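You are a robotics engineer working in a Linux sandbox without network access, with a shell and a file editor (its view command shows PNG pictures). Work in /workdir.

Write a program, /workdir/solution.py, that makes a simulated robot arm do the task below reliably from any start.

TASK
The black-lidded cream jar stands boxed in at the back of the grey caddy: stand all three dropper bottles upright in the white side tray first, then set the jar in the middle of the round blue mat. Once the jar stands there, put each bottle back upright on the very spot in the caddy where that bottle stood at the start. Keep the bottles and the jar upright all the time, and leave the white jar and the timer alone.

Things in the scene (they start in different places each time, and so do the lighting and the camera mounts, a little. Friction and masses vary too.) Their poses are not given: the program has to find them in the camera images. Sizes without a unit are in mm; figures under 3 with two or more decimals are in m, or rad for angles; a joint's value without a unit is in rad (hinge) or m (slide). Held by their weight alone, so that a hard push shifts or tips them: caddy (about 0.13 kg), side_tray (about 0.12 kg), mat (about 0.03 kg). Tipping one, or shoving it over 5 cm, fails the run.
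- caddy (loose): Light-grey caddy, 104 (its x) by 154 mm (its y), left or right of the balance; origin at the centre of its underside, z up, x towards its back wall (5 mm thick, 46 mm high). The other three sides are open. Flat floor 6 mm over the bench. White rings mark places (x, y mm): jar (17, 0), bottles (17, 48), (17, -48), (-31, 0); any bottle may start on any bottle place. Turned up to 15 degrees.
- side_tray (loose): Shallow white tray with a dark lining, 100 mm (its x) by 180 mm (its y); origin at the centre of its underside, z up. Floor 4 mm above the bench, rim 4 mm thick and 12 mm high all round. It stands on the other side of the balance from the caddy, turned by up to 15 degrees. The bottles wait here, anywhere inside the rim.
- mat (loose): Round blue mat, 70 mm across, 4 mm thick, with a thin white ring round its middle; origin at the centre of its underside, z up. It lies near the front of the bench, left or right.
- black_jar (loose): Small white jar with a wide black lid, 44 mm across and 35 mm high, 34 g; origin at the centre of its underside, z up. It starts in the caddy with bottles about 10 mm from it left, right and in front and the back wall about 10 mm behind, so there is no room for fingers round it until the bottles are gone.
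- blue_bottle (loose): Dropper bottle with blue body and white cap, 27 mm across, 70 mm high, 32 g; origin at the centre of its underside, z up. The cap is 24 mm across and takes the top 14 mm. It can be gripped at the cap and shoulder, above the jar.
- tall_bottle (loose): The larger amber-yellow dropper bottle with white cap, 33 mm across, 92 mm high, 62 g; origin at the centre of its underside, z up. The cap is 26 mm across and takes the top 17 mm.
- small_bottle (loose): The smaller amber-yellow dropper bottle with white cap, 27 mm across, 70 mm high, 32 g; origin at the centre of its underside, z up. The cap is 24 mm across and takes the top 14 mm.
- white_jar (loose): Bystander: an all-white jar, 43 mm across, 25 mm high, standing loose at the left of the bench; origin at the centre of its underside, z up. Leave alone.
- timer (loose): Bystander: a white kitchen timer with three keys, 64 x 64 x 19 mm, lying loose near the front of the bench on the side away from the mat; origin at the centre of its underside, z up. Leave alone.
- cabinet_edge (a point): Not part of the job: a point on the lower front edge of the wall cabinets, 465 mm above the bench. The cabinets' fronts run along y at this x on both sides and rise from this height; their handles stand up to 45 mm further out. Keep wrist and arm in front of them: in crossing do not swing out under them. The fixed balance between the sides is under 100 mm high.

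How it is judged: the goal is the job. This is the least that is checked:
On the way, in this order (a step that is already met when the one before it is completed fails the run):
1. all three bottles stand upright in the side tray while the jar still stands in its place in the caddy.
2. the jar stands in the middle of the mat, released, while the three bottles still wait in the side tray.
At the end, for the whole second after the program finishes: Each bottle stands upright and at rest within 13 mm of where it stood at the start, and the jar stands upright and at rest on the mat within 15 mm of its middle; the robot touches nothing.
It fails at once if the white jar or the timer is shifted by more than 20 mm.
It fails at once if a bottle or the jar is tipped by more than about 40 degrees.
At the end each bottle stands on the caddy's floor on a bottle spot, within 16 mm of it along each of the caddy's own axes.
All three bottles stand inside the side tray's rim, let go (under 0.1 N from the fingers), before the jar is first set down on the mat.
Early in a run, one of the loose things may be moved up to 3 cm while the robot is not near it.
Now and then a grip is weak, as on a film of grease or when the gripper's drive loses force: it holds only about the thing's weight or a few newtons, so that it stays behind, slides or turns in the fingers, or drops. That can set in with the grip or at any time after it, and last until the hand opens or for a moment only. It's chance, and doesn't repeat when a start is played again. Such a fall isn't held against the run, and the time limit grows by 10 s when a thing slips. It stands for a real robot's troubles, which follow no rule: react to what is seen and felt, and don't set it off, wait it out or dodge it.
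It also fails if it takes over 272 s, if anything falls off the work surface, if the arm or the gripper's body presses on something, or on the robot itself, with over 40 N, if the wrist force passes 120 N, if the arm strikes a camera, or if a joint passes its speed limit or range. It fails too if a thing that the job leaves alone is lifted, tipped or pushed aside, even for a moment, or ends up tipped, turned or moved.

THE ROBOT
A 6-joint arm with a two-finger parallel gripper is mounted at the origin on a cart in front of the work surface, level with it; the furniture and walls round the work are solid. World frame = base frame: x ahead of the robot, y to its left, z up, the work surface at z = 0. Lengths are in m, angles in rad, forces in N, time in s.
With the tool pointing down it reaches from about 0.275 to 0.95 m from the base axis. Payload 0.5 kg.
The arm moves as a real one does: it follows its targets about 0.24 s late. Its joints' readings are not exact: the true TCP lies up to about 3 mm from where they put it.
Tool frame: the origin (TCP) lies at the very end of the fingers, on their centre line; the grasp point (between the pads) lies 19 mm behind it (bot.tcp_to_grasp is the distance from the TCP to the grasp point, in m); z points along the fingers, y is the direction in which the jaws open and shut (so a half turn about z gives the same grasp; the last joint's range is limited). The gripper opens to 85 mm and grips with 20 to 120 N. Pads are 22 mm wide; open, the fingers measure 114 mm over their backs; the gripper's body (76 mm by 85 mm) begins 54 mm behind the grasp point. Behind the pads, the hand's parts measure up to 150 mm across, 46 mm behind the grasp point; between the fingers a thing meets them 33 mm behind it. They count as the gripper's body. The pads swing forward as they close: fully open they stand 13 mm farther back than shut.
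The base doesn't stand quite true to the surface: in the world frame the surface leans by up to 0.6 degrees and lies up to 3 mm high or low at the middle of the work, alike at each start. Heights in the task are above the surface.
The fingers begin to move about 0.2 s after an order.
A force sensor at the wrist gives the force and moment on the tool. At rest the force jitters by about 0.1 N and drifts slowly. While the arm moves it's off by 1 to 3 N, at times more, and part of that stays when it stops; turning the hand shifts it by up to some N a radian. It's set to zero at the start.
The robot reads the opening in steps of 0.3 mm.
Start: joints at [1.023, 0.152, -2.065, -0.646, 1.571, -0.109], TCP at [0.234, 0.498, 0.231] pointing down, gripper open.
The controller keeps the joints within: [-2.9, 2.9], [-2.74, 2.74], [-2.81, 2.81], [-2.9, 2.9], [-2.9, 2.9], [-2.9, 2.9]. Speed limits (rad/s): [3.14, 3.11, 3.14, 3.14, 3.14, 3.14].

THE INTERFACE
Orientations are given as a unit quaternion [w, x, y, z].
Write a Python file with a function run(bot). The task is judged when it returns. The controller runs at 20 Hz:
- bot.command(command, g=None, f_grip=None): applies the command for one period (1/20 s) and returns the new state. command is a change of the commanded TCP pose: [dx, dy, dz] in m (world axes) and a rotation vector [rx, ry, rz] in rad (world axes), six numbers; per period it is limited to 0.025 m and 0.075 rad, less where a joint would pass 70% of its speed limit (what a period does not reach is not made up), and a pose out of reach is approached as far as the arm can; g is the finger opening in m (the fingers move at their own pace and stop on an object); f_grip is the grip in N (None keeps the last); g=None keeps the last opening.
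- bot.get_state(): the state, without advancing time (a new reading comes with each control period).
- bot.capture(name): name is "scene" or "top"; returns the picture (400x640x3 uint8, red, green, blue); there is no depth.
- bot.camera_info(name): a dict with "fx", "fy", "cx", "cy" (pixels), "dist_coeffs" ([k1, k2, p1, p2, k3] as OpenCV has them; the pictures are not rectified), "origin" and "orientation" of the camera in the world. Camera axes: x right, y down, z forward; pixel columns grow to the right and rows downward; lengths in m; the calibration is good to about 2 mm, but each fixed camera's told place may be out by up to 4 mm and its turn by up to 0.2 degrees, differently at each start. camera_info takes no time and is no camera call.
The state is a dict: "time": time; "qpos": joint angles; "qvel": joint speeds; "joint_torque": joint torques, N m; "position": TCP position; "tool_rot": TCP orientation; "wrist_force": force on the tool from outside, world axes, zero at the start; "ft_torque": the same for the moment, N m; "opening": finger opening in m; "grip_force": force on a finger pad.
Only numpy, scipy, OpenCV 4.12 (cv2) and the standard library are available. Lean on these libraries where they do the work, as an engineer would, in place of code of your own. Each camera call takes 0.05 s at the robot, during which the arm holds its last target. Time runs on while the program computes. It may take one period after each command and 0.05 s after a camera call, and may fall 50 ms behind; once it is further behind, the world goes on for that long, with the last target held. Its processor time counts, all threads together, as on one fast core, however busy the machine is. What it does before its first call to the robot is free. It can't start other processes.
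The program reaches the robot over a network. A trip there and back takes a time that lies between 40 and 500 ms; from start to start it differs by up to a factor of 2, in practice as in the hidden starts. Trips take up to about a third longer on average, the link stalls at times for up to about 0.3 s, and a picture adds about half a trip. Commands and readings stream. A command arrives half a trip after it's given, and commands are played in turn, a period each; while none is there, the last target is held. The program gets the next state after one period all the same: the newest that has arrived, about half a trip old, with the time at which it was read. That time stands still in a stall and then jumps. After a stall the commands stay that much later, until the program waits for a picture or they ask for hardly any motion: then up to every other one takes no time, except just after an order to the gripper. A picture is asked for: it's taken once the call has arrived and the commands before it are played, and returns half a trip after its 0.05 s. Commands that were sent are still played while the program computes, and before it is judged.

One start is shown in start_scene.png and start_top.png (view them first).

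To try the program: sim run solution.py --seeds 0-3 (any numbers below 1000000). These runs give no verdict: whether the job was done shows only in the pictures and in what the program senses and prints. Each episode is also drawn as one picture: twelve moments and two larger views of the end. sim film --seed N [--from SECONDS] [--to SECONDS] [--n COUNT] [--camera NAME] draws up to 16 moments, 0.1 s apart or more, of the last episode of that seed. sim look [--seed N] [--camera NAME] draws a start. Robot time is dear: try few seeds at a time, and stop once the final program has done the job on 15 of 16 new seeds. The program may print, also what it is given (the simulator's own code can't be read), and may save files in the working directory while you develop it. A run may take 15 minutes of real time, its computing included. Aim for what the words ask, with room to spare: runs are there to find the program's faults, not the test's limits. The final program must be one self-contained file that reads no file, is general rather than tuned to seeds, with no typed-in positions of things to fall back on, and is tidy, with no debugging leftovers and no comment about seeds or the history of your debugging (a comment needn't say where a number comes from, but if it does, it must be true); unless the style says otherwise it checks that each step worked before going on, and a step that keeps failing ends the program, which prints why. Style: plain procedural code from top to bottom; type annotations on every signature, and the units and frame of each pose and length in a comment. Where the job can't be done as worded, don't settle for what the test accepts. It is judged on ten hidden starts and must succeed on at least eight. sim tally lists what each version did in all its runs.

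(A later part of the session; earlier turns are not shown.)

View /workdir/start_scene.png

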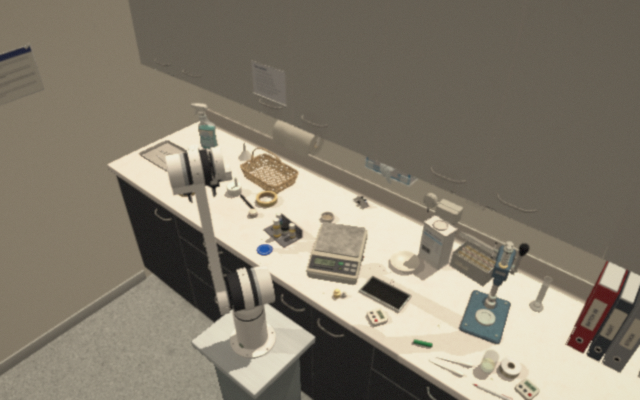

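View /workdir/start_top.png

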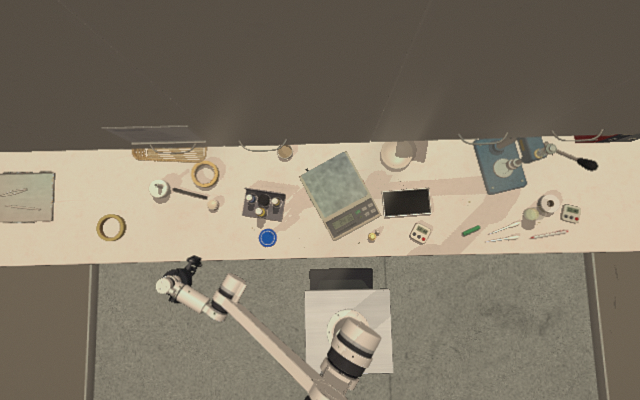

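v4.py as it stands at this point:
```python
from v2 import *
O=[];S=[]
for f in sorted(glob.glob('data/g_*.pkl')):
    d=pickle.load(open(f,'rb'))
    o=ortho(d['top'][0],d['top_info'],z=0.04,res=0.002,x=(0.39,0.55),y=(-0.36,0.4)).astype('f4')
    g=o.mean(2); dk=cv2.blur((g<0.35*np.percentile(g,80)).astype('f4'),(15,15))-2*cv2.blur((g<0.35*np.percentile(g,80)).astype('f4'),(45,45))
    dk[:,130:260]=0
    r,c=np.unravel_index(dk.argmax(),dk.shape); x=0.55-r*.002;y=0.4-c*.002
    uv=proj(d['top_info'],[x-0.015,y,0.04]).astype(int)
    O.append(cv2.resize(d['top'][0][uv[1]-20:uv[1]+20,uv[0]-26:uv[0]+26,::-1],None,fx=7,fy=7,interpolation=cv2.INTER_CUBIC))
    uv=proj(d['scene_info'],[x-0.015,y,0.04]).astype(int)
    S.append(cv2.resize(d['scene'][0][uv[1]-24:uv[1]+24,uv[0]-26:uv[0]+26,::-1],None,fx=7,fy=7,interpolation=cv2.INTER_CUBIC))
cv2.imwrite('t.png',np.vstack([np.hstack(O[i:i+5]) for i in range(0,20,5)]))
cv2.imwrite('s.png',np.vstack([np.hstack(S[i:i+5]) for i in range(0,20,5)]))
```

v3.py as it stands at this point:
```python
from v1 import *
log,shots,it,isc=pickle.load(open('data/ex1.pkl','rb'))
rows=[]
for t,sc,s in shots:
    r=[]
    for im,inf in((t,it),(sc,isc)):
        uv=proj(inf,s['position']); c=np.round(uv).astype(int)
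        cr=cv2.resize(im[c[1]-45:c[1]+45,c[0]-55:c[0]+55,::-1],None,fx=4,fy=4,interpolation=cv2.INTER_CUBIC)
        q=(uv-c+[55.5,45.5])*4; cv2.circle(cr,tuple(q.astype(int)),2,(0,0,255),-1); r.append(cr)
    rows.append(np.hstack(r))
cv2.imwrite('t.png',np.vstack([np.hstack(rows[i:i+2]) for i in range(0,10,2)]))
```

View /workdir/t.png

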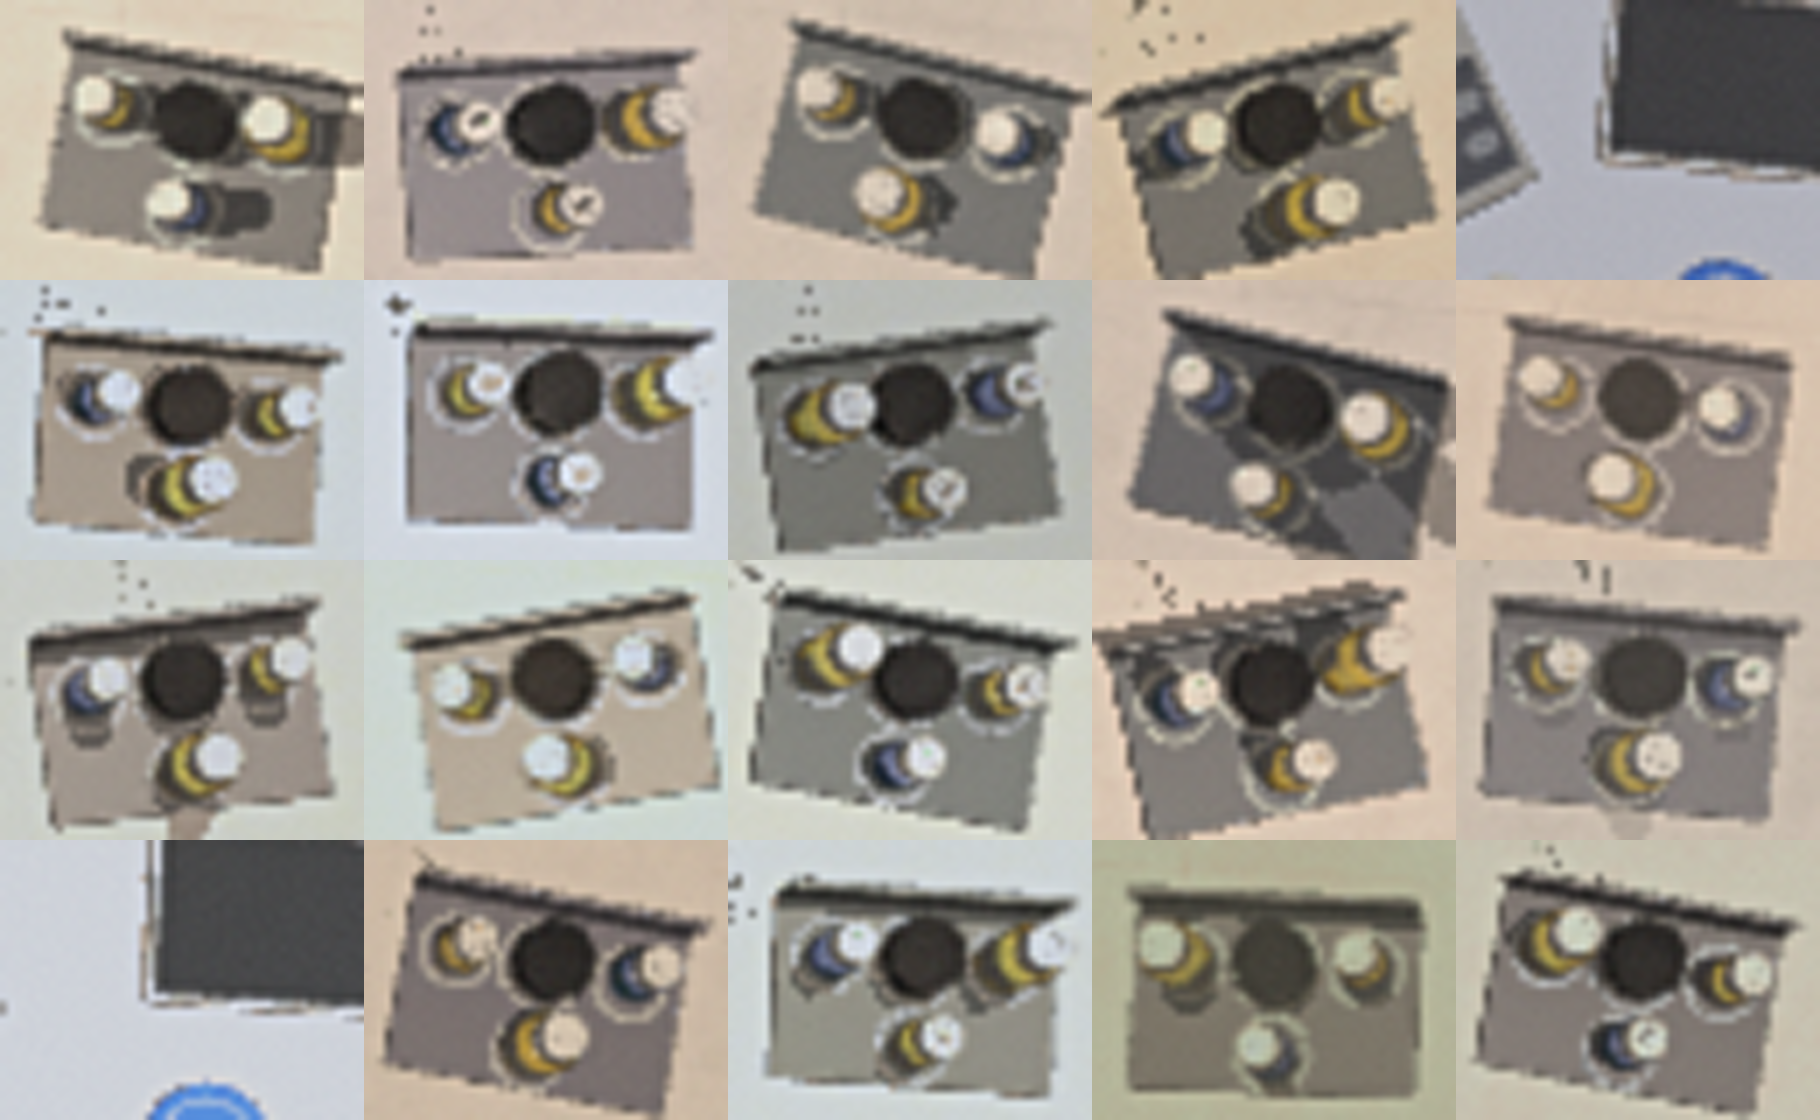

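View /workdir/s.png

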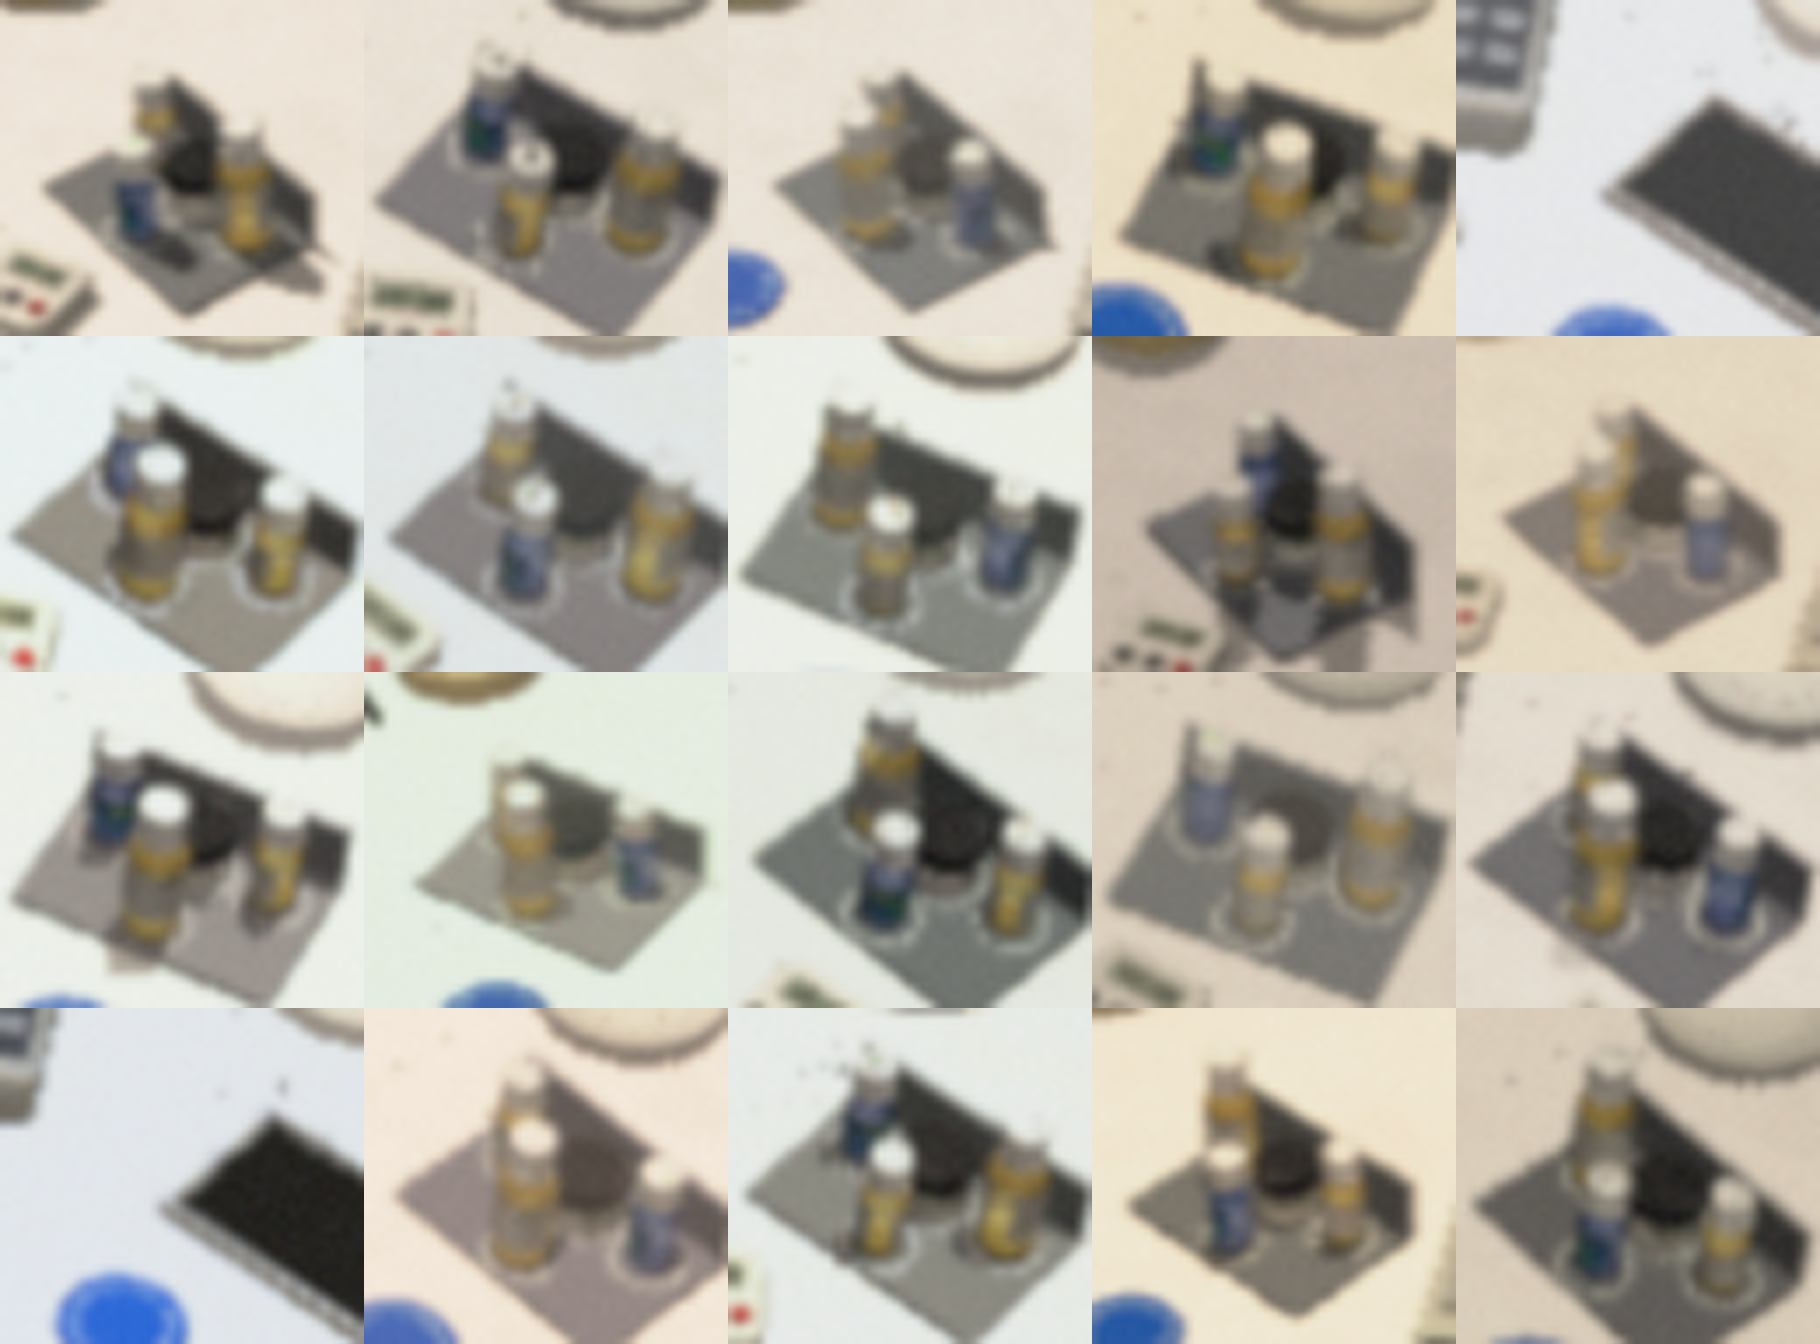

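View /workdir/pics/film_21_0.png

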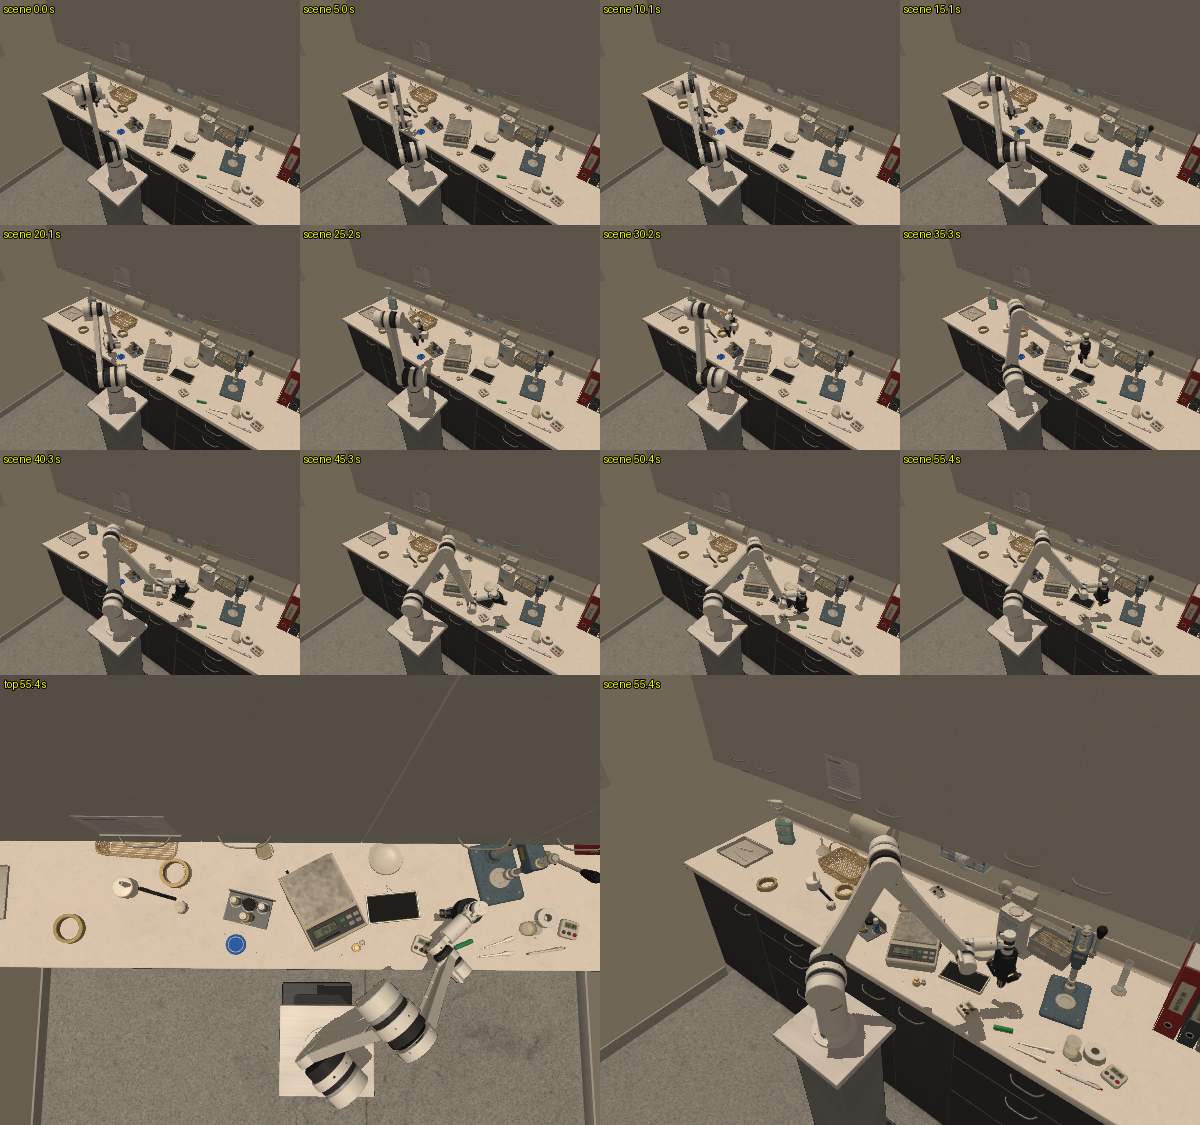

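```bash
cd /workdir; cat > vis.py <<'E'
import itertools
from typing import Any, Callable

import cv2
import numpy as np
from scipy.optimize import least_squares
from scipy.spatial.transform import Rotation

Array = np.ndarray
Layers = list[tuple[str, Array]]

CADDY_HALF = np.array([0.052, 0.077])
CADDY_FLOOR = 0.006
WALL_X = 0.047
WALL_TOP = 0.046
JAR_SPOT = np.array([0.017, 0.0])
BOTTLE_SPOTS = np.array([[-0.031, 0.0], [0.017, 0.048], [0.017, -0.048]])
TRAY_HALF = np.array([0.046, 0.086])
TRAY_FLOOR = 0.004
TRAY_RIM = 0.012
MAT_RADIUS = 0.035
MAT_TOP = 0.004
SIZES = {
    "tall bottle": dict(width=0.033, height=0.092, cap=0.026, cap_height=0.017),
    "small bottle": dict(width=0.027, height=0.070, cap=0.024, cap_height=0.014),
    "blue bottle": dict(width=0.027, height=0.070, cap=0.024, cap_height=0.014),
    "jar": dict(width=0.044, height=0.035, cap=0.044, cap_height=0.012),
}
BOTTLES = ["tall bottle", "small bottle", "blue bottle"]
BENCH = np.array([[0.26, -0.50], [0.60, 0.55]])
EDGE = 0.0008


def turn(angle):
    c, s = np.cos(angle), np.sin(angle)
    return np.array([[c, -s], [s, c]])

def to_world(pose, local):
    return pose[:2] + local @ turn(pose[2]).T

def to_local(pose, xy):
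    return (xy - pose[:2]) @ turn(pose[2])

def make_camera(info):
    rot = Rotation.from_quat(info["orientation"], scalar_first=True).as_matrix()
    matrix = np.array([[info["fx"], 0, info["cx"]], [0, info["fy"], info["cy"]], [0, 0, 1]])
    pixels = np.mgrid[:400, :640][::-1].reshape(2, -1).T.astype(float)
    ideal = cv2.undistortPoints(pixels[:, None], matrix, np.asarray(info["dist_coeffs"]))[:, 0]
    rays = np.c_[ideal, np.ones(len(ideal))] @ rot.T
    return dict(origin=np.array(info["origin"]), rot=rot, matrix=matrix, k1=info["dist_coeffs"][0], slope=(rays[:, :2] / rays[:, 2:]).reshape(400, 640, 2))

def project(cam, points):
    local = (points - cam["origin"]) @ cam["rot"]
    ideal = local[..., :2] / local[..., 2:]
    ideal = ideal * (1 + cam["k1"] * (ideal ** 2).sum(-1, keepdims=True))
    return ideal * cam["matrix"].diagonal()[:2] + cam["matrix"][:2, 2]

def plan(view, box, z, step):
    xy = np.stack(np.meshgrid(np.arange(*box[:, 0], step), np.arange(*box[:, 1], step), indexing="ij"), -1)
    pixels = project(view, np.dstack([xy, np.full(xy.shape[:2], z)])).astype(np.float32)
    return cv2.remap(view["image"], pixels, None, cv2.INTER_LINEAR), xy

def make_view(cam, picture):
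    view = dict(cam, image=picture.astype(np.float32))
    bench = plan(view, BENCH, 0.0, 0.008)[0].reshape(-1, 3)
    bright = bench.sum(1)
    view["image"] /= np.median(bench[bright > np.median(bright)], axis=0)
    return view

def cut_patch(view, pose, half, z=0.0):
    u, v = project(view, np.r_[pose[:2], z]).astype(int)
    window = np.s_[max(v - 40, 0):v + 40, max(u - 40, 0):u + 40]
    slope = view["slope"][window].reshape(-1, 2)
    foot = view["origin"][:2] - slope * view["origin"][2]
    keep = (np.abs(to_local(pose, foot + slope * z)) < half).all(1)
    return dict(foot=foot[keep], slope=slope[keep], rgb=view["image"][window].reshape(-1, 3)[keep])

def cover(distance):
    return 0.5 - 0.5 * np.tanh(distance / (2 * EDGE))

def cylinder_gap(patch, xy, radius, low, high):
    offset = patch["foot"] - xy
    slope = patch["slope"]
    z = np.clip(-np.einsum("ij,ij->i", offset, slope) / (np.einsum("ij,ij->i", slope, slope) + 1e-9), low, high)
    return np.hypot(*(offset + slope * z[:, None]).T) - radius

def rect_gap(patch, pose, half, z):
    gap = np.abs(to_local(pose, patch["foot"] + patch["slope"] * z)) - half
    return np.maximum(gap[:, 0], gap[:, 1])

def thing_layers(patch, name, xy, floor):
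    size = SIZES[name]
    top = floor + size["height"]
    neck = top - size["cap_height"]
    if name == "jar":
        return [("lid", cover(cylinder_gap(patch, xy, size["cap"] / 2, neck, top)))]
    return [("label", cover(cylinder_gap(patch, xy, size["width"] / 2, floor, neck))),
            ("blue" if name == "blue bottle" else "amber", cover(cylinder_gap(patch, xy, size["width"] / 2, neck - 0.02, neck))),
            ("label", cover(cylinder_gap(patch, xy, size["cap"] / 2, neck, top))),
            ("cap", cover(cylinder_gap(patch, xy, size["cap"] / 2, top, top)))]

def caddy_layers(patch, pose):
    layers = [("floor", cover(rect_gap(patch, pose, CADDY_HALF, CADDY_FLOOR)))]
    for spot in to_world(pose, BOTTLE_SPOTS):
        layers.append(("ring", cover(np.abs(cylinder_gap(patch, spot, RING, CADDY_FLOOR, CADDY_FLOOR)) - 0.001)))
    wall = np.r_[to_world(pose, np.array([(WALL_X + CADDY_HALF[0]) / 2, 0])), pose[2]]
    half = np.array([(CADDY_HALF[0] - WALL_X) / 2, CADDY_HALF[1]])
    gaps = [rect_gap(patch, wall, half, z) for z in np.linspace(CADDY_FLOOR, WALL_TOP, 4)]
    return layers + [("wall", cover(np.min(gaps, axis=0))), ("wall top", cover(gaps[-1]))]
RING=0.0205

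def tray_layers(patch, pose):
    gap = np.maximum(rect_gap(patch, pose, TRAY_HALF, TRAY_FLOOR), rect_gap(patch, pose, TRAY_HALF, TRAY_RIM))
    return [("lining", cover(gap))]

def mat_layers(patch, pose):
    return [("mat", cover(cylinder_gap(patch, pose[:2], MAT_RADIUS, 0, MAT_TOP)))]

def paint(patch, layers):
    free = np.ones(len(patch["rgb"]))
    shares = {}
    for colour, alpha in reversed(layers):
        shares[colour] = shares.get(colour, 0) + free * alpha
        free = free * (1 - alpha)
    shares["bench"] = free
    basis = np.array(list(shares.values()))
    colours = np.linalg.solve(basis @ basis.T + 1e-3 * np.eye(len(basis)), basis @ patch["rgb"])
    return basis.T @ colours - patch["rgb"], dict(zip(shares, colours))

def fit(patch, model, guess, n=15):
    def misfit(change):
        return paint(patch, model(guess + change * scale))[0].ravel()
    scale = 0.001
    result = least_squares(misfit, np.zeros(len(guess)), loss="soft_l1", f_scale=0.1, x_scale=3.0, max_nfev=n, ftol=1e-3)
    return guess + result.x * scale, result.cost

def sweep(view, draw, half):
    step = 0.004
    image, xy = plan(view, BENCH + [[-0.04], [0.04]], 0.01, step)
    grey = image.mean(2)
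    n = (half / step).astype(int)
    grid = np.moveaxis(np.mgrid[-n[0]:n[0] + 1, -n[1]:n[1] + 1], 0, -1) * step
    best = (-1.0, np.zeros(3))
    for yaw in np.radians(np.arange(-20, 21, 4)):
        template = cv2.GaussianBlur(draw(grid @ turn(yaw)).astype(np.float32), (0, 0), 0.8)
        _, score, _, (col, row) = cv2.minMaxLoc(cv2.matchTemplate(grey, template, cv2.TM_CCOEFF_NORMED))
        if score > best[0]:
            best = (score, np.r_[xy[row + n[0], col + n[1]], yaw])
    return best

def draw_tray(local):
    return 1.0 - (np.abs(local) < TRAY_HALF).all(-1)

def draw_caddy(local):
    shade = 1.0 - 0.4 * (np.abs(local) < CADDY_HALF).all(-1)
    shade[(np.abs(local - [WALL_X + 0.003, 0]) < [0.004, CADDY_HALF[1]]).all(-1)] = 0.3
    shade[np.linalg.norm(local - JAR_SPOT, axis=-1) < SIZES["jar"]["cap"] / 2] = 0.1
    return shade
E
cat > t1.py <<'E'
from vis import *
import pickle,glob,time
np.set_printoptions(precision=1,suppress=True,linewidth=200)
for i,f in enumerate(sorted(glob.glob('data/g_*.pkl'))):
    d=pickle.load(open(f,'rb')); cam=make_camera(d['top_info']); t0=time.time(); v=make_view(cam,d['top'][0])
    st,tr=sweep(v,draw_tray,TRAY_HALF+0.02); sc,ca=sweep(v,draw_caddy,CADDY_HALF+0.02)
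    p=cut_patch(v,tr,TRAY_HALF+0.012); tr2,_=fit(p,lambda x:tray_layers(p,x),tr)
    p=cut_patch(v,ca,CADDY_HALF+0.025)
    def model(x,order,free=False):
        L=caddy_layers(p,x[:3]); off=x[3:].reshape(-1,2) if free else np.zeros((4,2))
        L+=thing_layers(p,'jar',to_world(x,JAR_SPOT+off[0]),CADDY_FLOOR)
        for n,s,o in zip(order,BOTTLE_SPOTS,off[1:]): L+=thing_layers(p,n,to_world(x,s+o),CADDY_FLOOR)
        return L
    res=[]
    for order in itertools.permutations(BOTTLES):
        x,c=fit(p,lambda x:model(x,order),ca); res.append((c,order,x))
    res.sort(key=lambda r:r[0]); c,order,x=res[0]
    x2,c2=fit(p,lambda x:model(x,order,True),np.r_[x,np.zeros(8)])
    print(i,'%.2f %.2f'%(st,sc),tr2*1000,x*1000,(x-ca)*1000,[o[:2] for o in order],np.array([r[0] for r in res[:3]]),'%.1f'%c2,x2[3:]*1000,'%.2f'%(time.time()-t0))
E
OMP_NUM_THREADS=1 python3 t1.py
```

```text
0 0.98 0.84 [ 477.9 -257.4 -214.5] [ 472.6  275.1 -197. ] [ 0.6 -0.9 12.4] ['bl', 'sm', 'ta'] [21.7 22.  22.9] 20.1 [-0.5 -0.   1.7  1.5  1.2  2.5  1.9  3. ] 0.31
1 0.97 0.88 [ 466.   267.1 -161.6] [ 466.4 -287.7   40. ] [-1.6  0.3 40. ] ['sm', 'bl', 'ta'] [11.  11.2 13.2] 9.4 [-1.3  0.6  1.3 -2.9 -0.4  0.  -1.4  0.3] 0.40
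2 0.97 0.88 [ 479.8 -243.   107.7] [ 477.7  272.5 -236.5] [ -2.3   0.5 -27. ] ['ta', 'sm', 'bl'] [11.1 11.3 12.8] 10.1 [ 0.9 -1.9  2.3  0.9  0.4  1.2 -0.   0.7] 0.36
3 0.97 0.88 [470.5 322.  -36.5] [ 465.7 -278.   218.2] [ 1.7 -2.   8.8] ['ta', 'bl', 'sm'] [13.3 13.7 17.1] 11.3 [-0.3  1.  -0.  -2.4  3.1 -0.5 -1.2 -1.7] 0.35
4 0.97 0.88 [ 482.6 -269.6  -77.9] [473.3 275.7 -59.2] [-2.7 -0.3 10.6] ['bl', 'sm', 'ta'] [7.6 7.8 9. ] 6.8 [-0.4 -0.5  2.4 -0.4  0.3  2.1  0.   0.4] 0.39
5 0.99 0.85 [ 476.8  307.7 -221.2] [ 463.9 -285.9 -105.4] [ -0.1   2.1 -35.6] ['ta', 'bl', 'sm'] [11.8 12.1 15.5] 10.6 [-1.4  1.6  1.9 -0.  -0.6 -0.6 -1.2 -0. ] 0.35
6 0.98 0.88 [472.6 268.4 179.9] [ 461.1 -298.8  -66.4] [1.1 1.2 3.4] ['bl', 'sm', 'ta'] [10.3 10.6 13.9] 8.8 [-0.6  1.9  2.4  0.  -0.5 -0.9  1.5 -0.9] 0.25
7 0.98 0.88 [475.1 311.4 180.5] [ 469.1 -273.1  119. ] [  1.1  -1.1 -20.7] ['sm', 'ta', 'bl'] [ 8.4  8.8 11.9] 7.7 [ 0.3  1.   0.  -0.5 -0.3 -0.9  0.9 -2.5] 0.33
8 0.96 0.84 [ 461.8 -242.6 -176.6] [ 459.1  285.9 -233.7] [ -0.9   1.9 -24.3] ['sm', 'bl', 'ta'] [23.7 24.  24.4] 21.2 [1.3 1.8 2.4 4.5 1.6 2.7 0.2 2.1] 0.36
9 0.98 0.90 [ 472.7 -306.6  164.2] [ 480.   271.  -171.4] [ -0.   -1.  -31.8] ['ta', 'sm', 'bl'] [5.5 5.7 6.8] 5.1 [ 1.1 -0.7  1.  -0.2  2.   0.5 -0.8  0.5] 0.37
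10 0.98 0.85 [484.6 275.6 199.7] [ 479.9 -240.4  125.1] [ -0.1  -0.4 -14.5] ['ta', 'bl', 'sm'] [17.  17.3 19.5] 14.9 [ 2.3  0.5  3.1  1.2  4.6 -0.7  2.7 -1.3] 0.53
11 0.98 0.84 [ 477.  -288.3  -63.4] [469.2 318.1 137.8] [-2.8 -1.9 -1.8] ['ta', 'sm', 'bl'] [ 8.9  9.1 11.5] 8.6 [-0.8 -0.3  0.   1.2 -0.6  0.5 -0.8  0.3] 0.33
12 0.98 0.87 [ 470.4  320.1 -187.2] [ 469.9 -297.3 -157.5] [ -2.1  -1.3 -17.9] ['bl', 'ta', 'sm'] [11.2 11.5 14.8] 9.5 [-1.4  1.1  1.5 -1.3  2.1 -1.7  1.  -0.4] 0.38
13 0.98 0.85 [475.  283.5 107.4] [ 474.5 -268.7  173.4] [-1.5 -0.7 33.8] ['sm', 'bl', 'ta'] [22.  22.4 23.4] 20.9 [-0.8  0.6  0.6 -3.3 -1.1 -0.4  1.2  0.1] 0.41
14 0.98 0.88 [ 481.1  311.6 -238.9] [ 468.1 -239.  -120. ] [ 0.1  1.  19.6] ['ta', 'sm', 'bl'] [ 9.7 10.  11.9] 8.9 [ 0.4  0.8  1.4  1.4  1.1 -0.4  1.3 -1. ] 0.35
15 0.98 0.89 [ 472.9 -306.2  -71.2] [ 473.7  311.1 -214.8] [-2.3 -0.9 -5.4] ['bl', 'sm', 'ta'] [6.3 6.5 7.7] 5.3 [ 0.1 -1.2  1.4  0.3  2.6  1.5  1.1  0.1] 0.38
16 0.98 0.88 [472.1 306.8  45.7] [ 480.5 -266.3 -196.8] [-3.5  1.7 12.7] ['ta', 'sm', 'bl'] [ 8.8  9.3 12.2] 8.0 [-0.5  0.3  0.6 -0.1 -2.  -0.   2.1 -0.4] 0.42
17 0.98 0.87 [472.2 279.6 170.2] [ 472.3 -322.   -65.9] [0.3 2.  3.9] ['sm', 'bl', 'ta'] [12.9 13.3 16.3] 11.8 [-0.6  1.5  0.8 -0.6  0.7 -2.1  1.7 -1. ] 0.37
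18 0.98 0.87 [ 465.  -286.6   54.5] [473.6 267.1 -60.4] [-2.4 -0.9  9.4] ['bl', 'ta', 'sm'] [10.4 10.6 11.8] 9.1 [-1.1 -0.7  0.9  0.9  0.4  1.8  3.2  1.2] 0.42
19 0.98 0.87 [473.2 321.6  22.4] [ 472.1 -252.7 -211.9] [-3.9 -0.7 -2.4] ['bl', 'ta', 'sm'] [10.8 11.1 13.5] 9.7 [ 0.3  1.2  2.1 -1.1  0.   0.4 -1.5 -1.5] 0.40
```

```bash
cd /workdir; cat >> t1.py <<'E'
    q=dict(p); u,w=project(v,np.r_[ca[:2],0.02]).astype(int)
    win=np.s_[w-20:w+20,u-28:u+28]; sl=v['slope'][win].reshape(-1,2)
    q=dict(slope=sl,foot=v['origin'][:2]-sl*v['origin'][2],rgb=v['image'][win].reshape(-1,3)); p=q
    r=paint(q,model(x2,order,True))[0]
    im=np.hstack([a.reshape(40,56,3) for a in (q['rgb'],r+q['rgb'],0.5-r)])
    O=globals().setdefault('O',[]); O.append(cv2.resize((im[...,::-1]*220).clip(0,255).astype('u1'),None,fx=5,fy=5,interpolation=cv2.INTER_NEAREST))
cv2.imwrite('t.png',np.vstack([np.hstack(O[i:i+2]) for i in range(0,16,2)]))
E
OMP_NUM_THREADS=1 python3 t1.py >/dev/null
```

View /workdir/t.png

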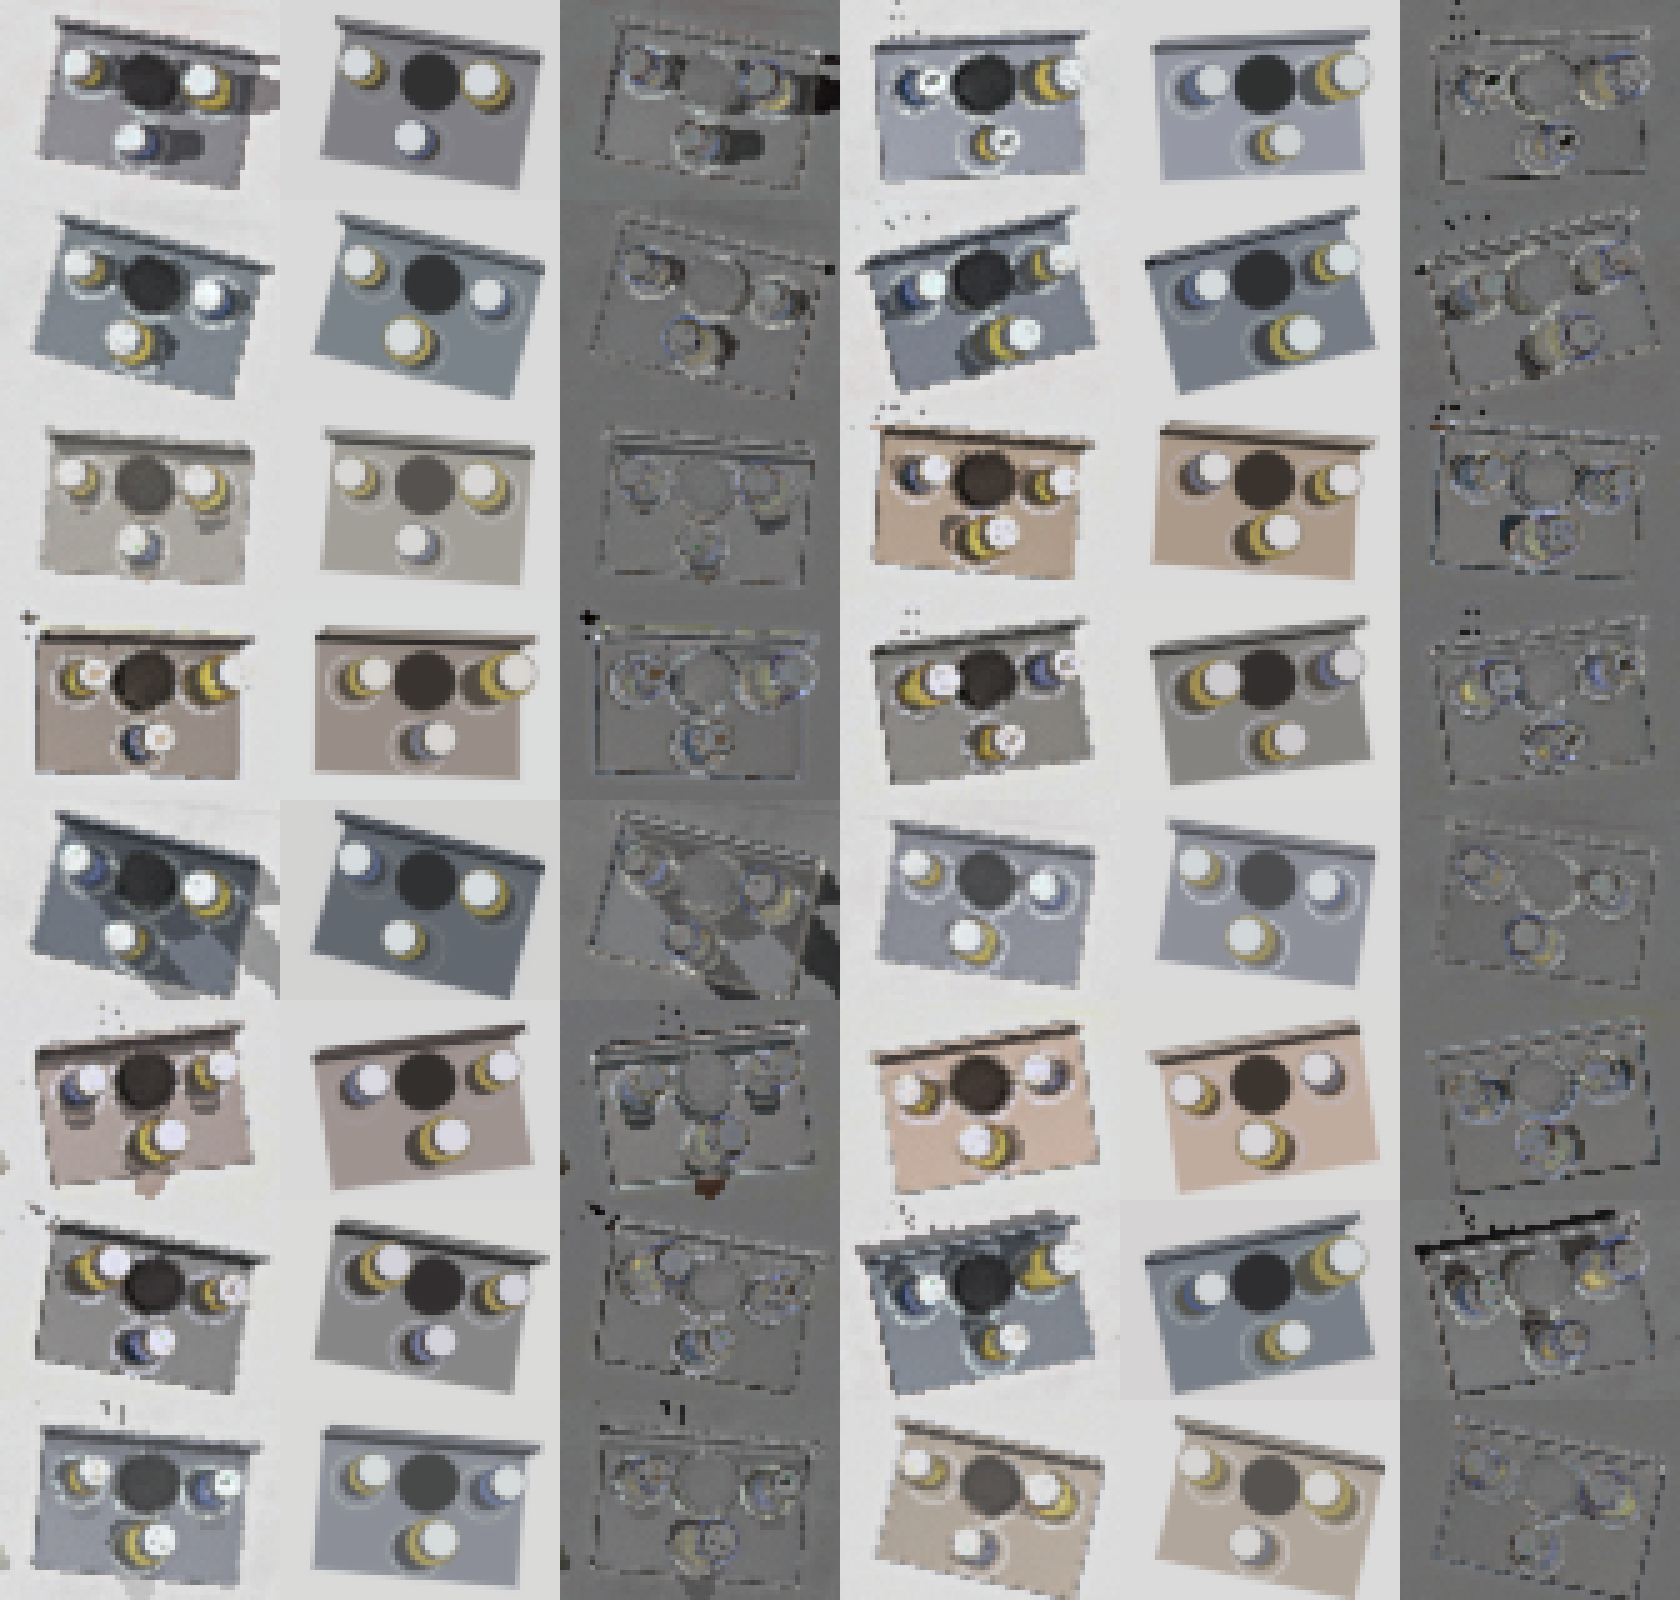

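```bash
cd /workdir; cat > t2.py <<'E'
import vis
from vis import *
import pickle,glob,time
from scipy.optimize import minimize
np.set_printoptions(precision=1,suppress=True,linewidth=200)
P=dict(ring=20.5,jring=24.,band=20.,cap=0.,edge=0.8,neck=0.,rw=1.0)
def tl(patch,name,xy,floor):
    size = SIZES[name]; top = floor + size["height"]; neck = top - size["cap_height"]
    if name=='jar': return thing_layers(patch,name,xy,floor)
    nk=neck-P['neck']/1e3
    return [("label", cover(cylinder_gap(patch, xy, size["width"] / 2, floor, nk))),
            ("blue" if name == "blue bottle" else "amber", cover(cylinder_gap(patch, xy, size["width"] / 2, nk - P['band']/1e3, nk))),
            ("capside", cover(cylinder_gap(patch, xy, size["cap"] / 2+P['cap']/1e3, neck, top))),
            ("cap", cover(cylinder_gap(patch, xy, size["cap"] / 2+P['cap']/1e3, top, top)))]
def model(p,x,order):
    vis.RING=P['ring']/1e3; vis.EDGE=P['edge']/1e3
    L=caddy_layers(p,x[:3]); off=x[3:].reshape(-1,2) if len(x)>3 else np.zeros((4,2))
    L.append(('ring',cover(np.abs(cylinder_gap(p,to_world(x,JAR_SPOT),P['jring']/1e3,.006,.006))-.001)))
    L+=tl(p,'jar',to_world(x,JAR_SPOT+off[0]),CADDY_FLOOR)
    for n,s,o in zip(order,BOTTLE_SPOTS,off[1:]): L+=tl(p,n,to_world(x,s+o),CADDY_FLOOR)
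    return L
D=[]
for f in sorted(glob.glob('data/g_*.pkl')):
    d=pickle.load(open(f,'rb')); v=make_view(make_camera(d['top_info']),d['top'][0])
    sc,ca=sweep(v,draw_caddy,CADDY_HALF+0.02); p=cut_patch(v,ca,CADDY_HALF+0.025)
    c,o,x=min(((r[1],o,r[0]) for o in itertools.permutations(BOTTLES) for r in [fit(p,lambda x:model(p,x,o),ca)]),key=lambda r:r[0])
    D.append([p,o,np.r_[x,np.zeros(8)]])
def cost(z):
    P.update(zip(P,z)); return sum((0.01*(np.sqrt(1+(paint(p,model(p,x,o))[0]/0.1)**2)-1)).sum() for p,o,x in D)
for it in range(2):
    for e in D: e[2]=fit(e[0],lambda x:model(e[0],x,e[1]),e[2],30)[0]
    r=minimize(cost,list(P.values()),method='Powell',options=dict(xtol=.05,ftol=1e-3)); cost(r.x); print(r.fun,P)
for e in D: e[2]=fit(e[0],lambda x:model(e[0],x,e[1]),e[2],30)[0]
X=np.array([e[2] for e in D])*1000
for s in (X[:,1]>0,X[:,1]<0): print(X[s,3:].mean(0),X[s,3:].std(0))
log,shots,it,isc=pickle.load(open('data/ex1.pkl','rb'))
v=make_view(make_camera(it),shots[2][0]); u,w=project(v,shots[2][2]['position']).astype(int)
print((v['image'][w-5:w+14,u-8:u+8].mean(2)*100).astype(int))
E
OMP_NUM_THREADS=1 python3 t2.py
```

```text
204.22775326848628 {'ring': np.float64(19.50953180246619), 'jring': np.float64(23.97885436969413), 'band': np.float64(-4.075501098872842), 'cap': np.float64(-0.7902191136252537), 'edge': np.float64(0.8294206754031865), 'neck': np.float64(25.43480111375197), 'rw': np.float64(1.0)}
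203.1370874890843 {'ring': np.float64(19.2886720880858), 'jring': np.float64(23.90379394736317), 'band': np.float64(-4.075501098872842), 'cap': np.float64(-0.8723006726459374), 'edge': np.float64(0.8252390647800143), 'neck': np.float64(24.81676713890797), 'rw': np.float64(1.0)}
[ 0.2 -0.3  1.4  0.9  1.   1.5  0.5  1. ] [0.9 1.  0.9 1.5 1.  0.8 1.4 1. ]
[-0.2  1.   1.3 -0.7  0.4 -0.6  0.5 -0.8] [1.1 0.5 0.9 1.5 1.8 0.8 1.4 0.6]
[[ 99  98  97  98  99  98  99  99 100 100 100  99 100  99  99  98]
 [ 98  97  97  97  98  99  99  99 100 100 100 100  99 100  99  98]
 [ 99  97  97  98  99  99 100 101 101 102 100  99  99  99  98  97]
 [ 99  98  99  98 100 101 100 102 101 101 100 101  99  98  97  97]
 [ 99 100  99 102 101  91  74  59  50  66  77  98 101  99  96  96]
 [ 99 100 101 101  89  67  66  46  43  53  44  76 100  99  98  97]
 [100 100 101  90  53  42  56  41  54  50  26  62  98  99  98  97]
 [100 102 103  84  34  44  56  47  65  51  18  39  77  98  99  98]
 [100 101  95  68  35  53  48  47  60  35  16  36  73 100 100  98]
 [101 102  91  52  36  54  48  49  58  24  13  26  68 100  99  97]
 [102 104  88  40  42  58  43  56  53  22  15  39  77 102 100  99]
 [104  97  70  26  29  41  32  36  34  13  17  53  91 102 101  99]
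 [105  89  45  18  18  19  16  20  20  16  23  67  94  74  87 101]
 [ 39  35  19  18  17  14  17  18  19  16  16  28  34  26  45  79]
 [ 15  18  18  21  16  14  17  21  20  19  15  18  15  15  19  32]
 [ 18  19  20  20  17  16  15  19  19  18  16  19  20  19  16  17]
 [ 20  21  19  16  14  15  21  23  20  17  12  15  20  20  20  20]
 [ 22  20  19  14  13  17  21  20  19  16  15  20  15  20  20  19]
 [ 21  20  16  14  14  17  19  20  18  15  41  54  28  14  20  19]]
```

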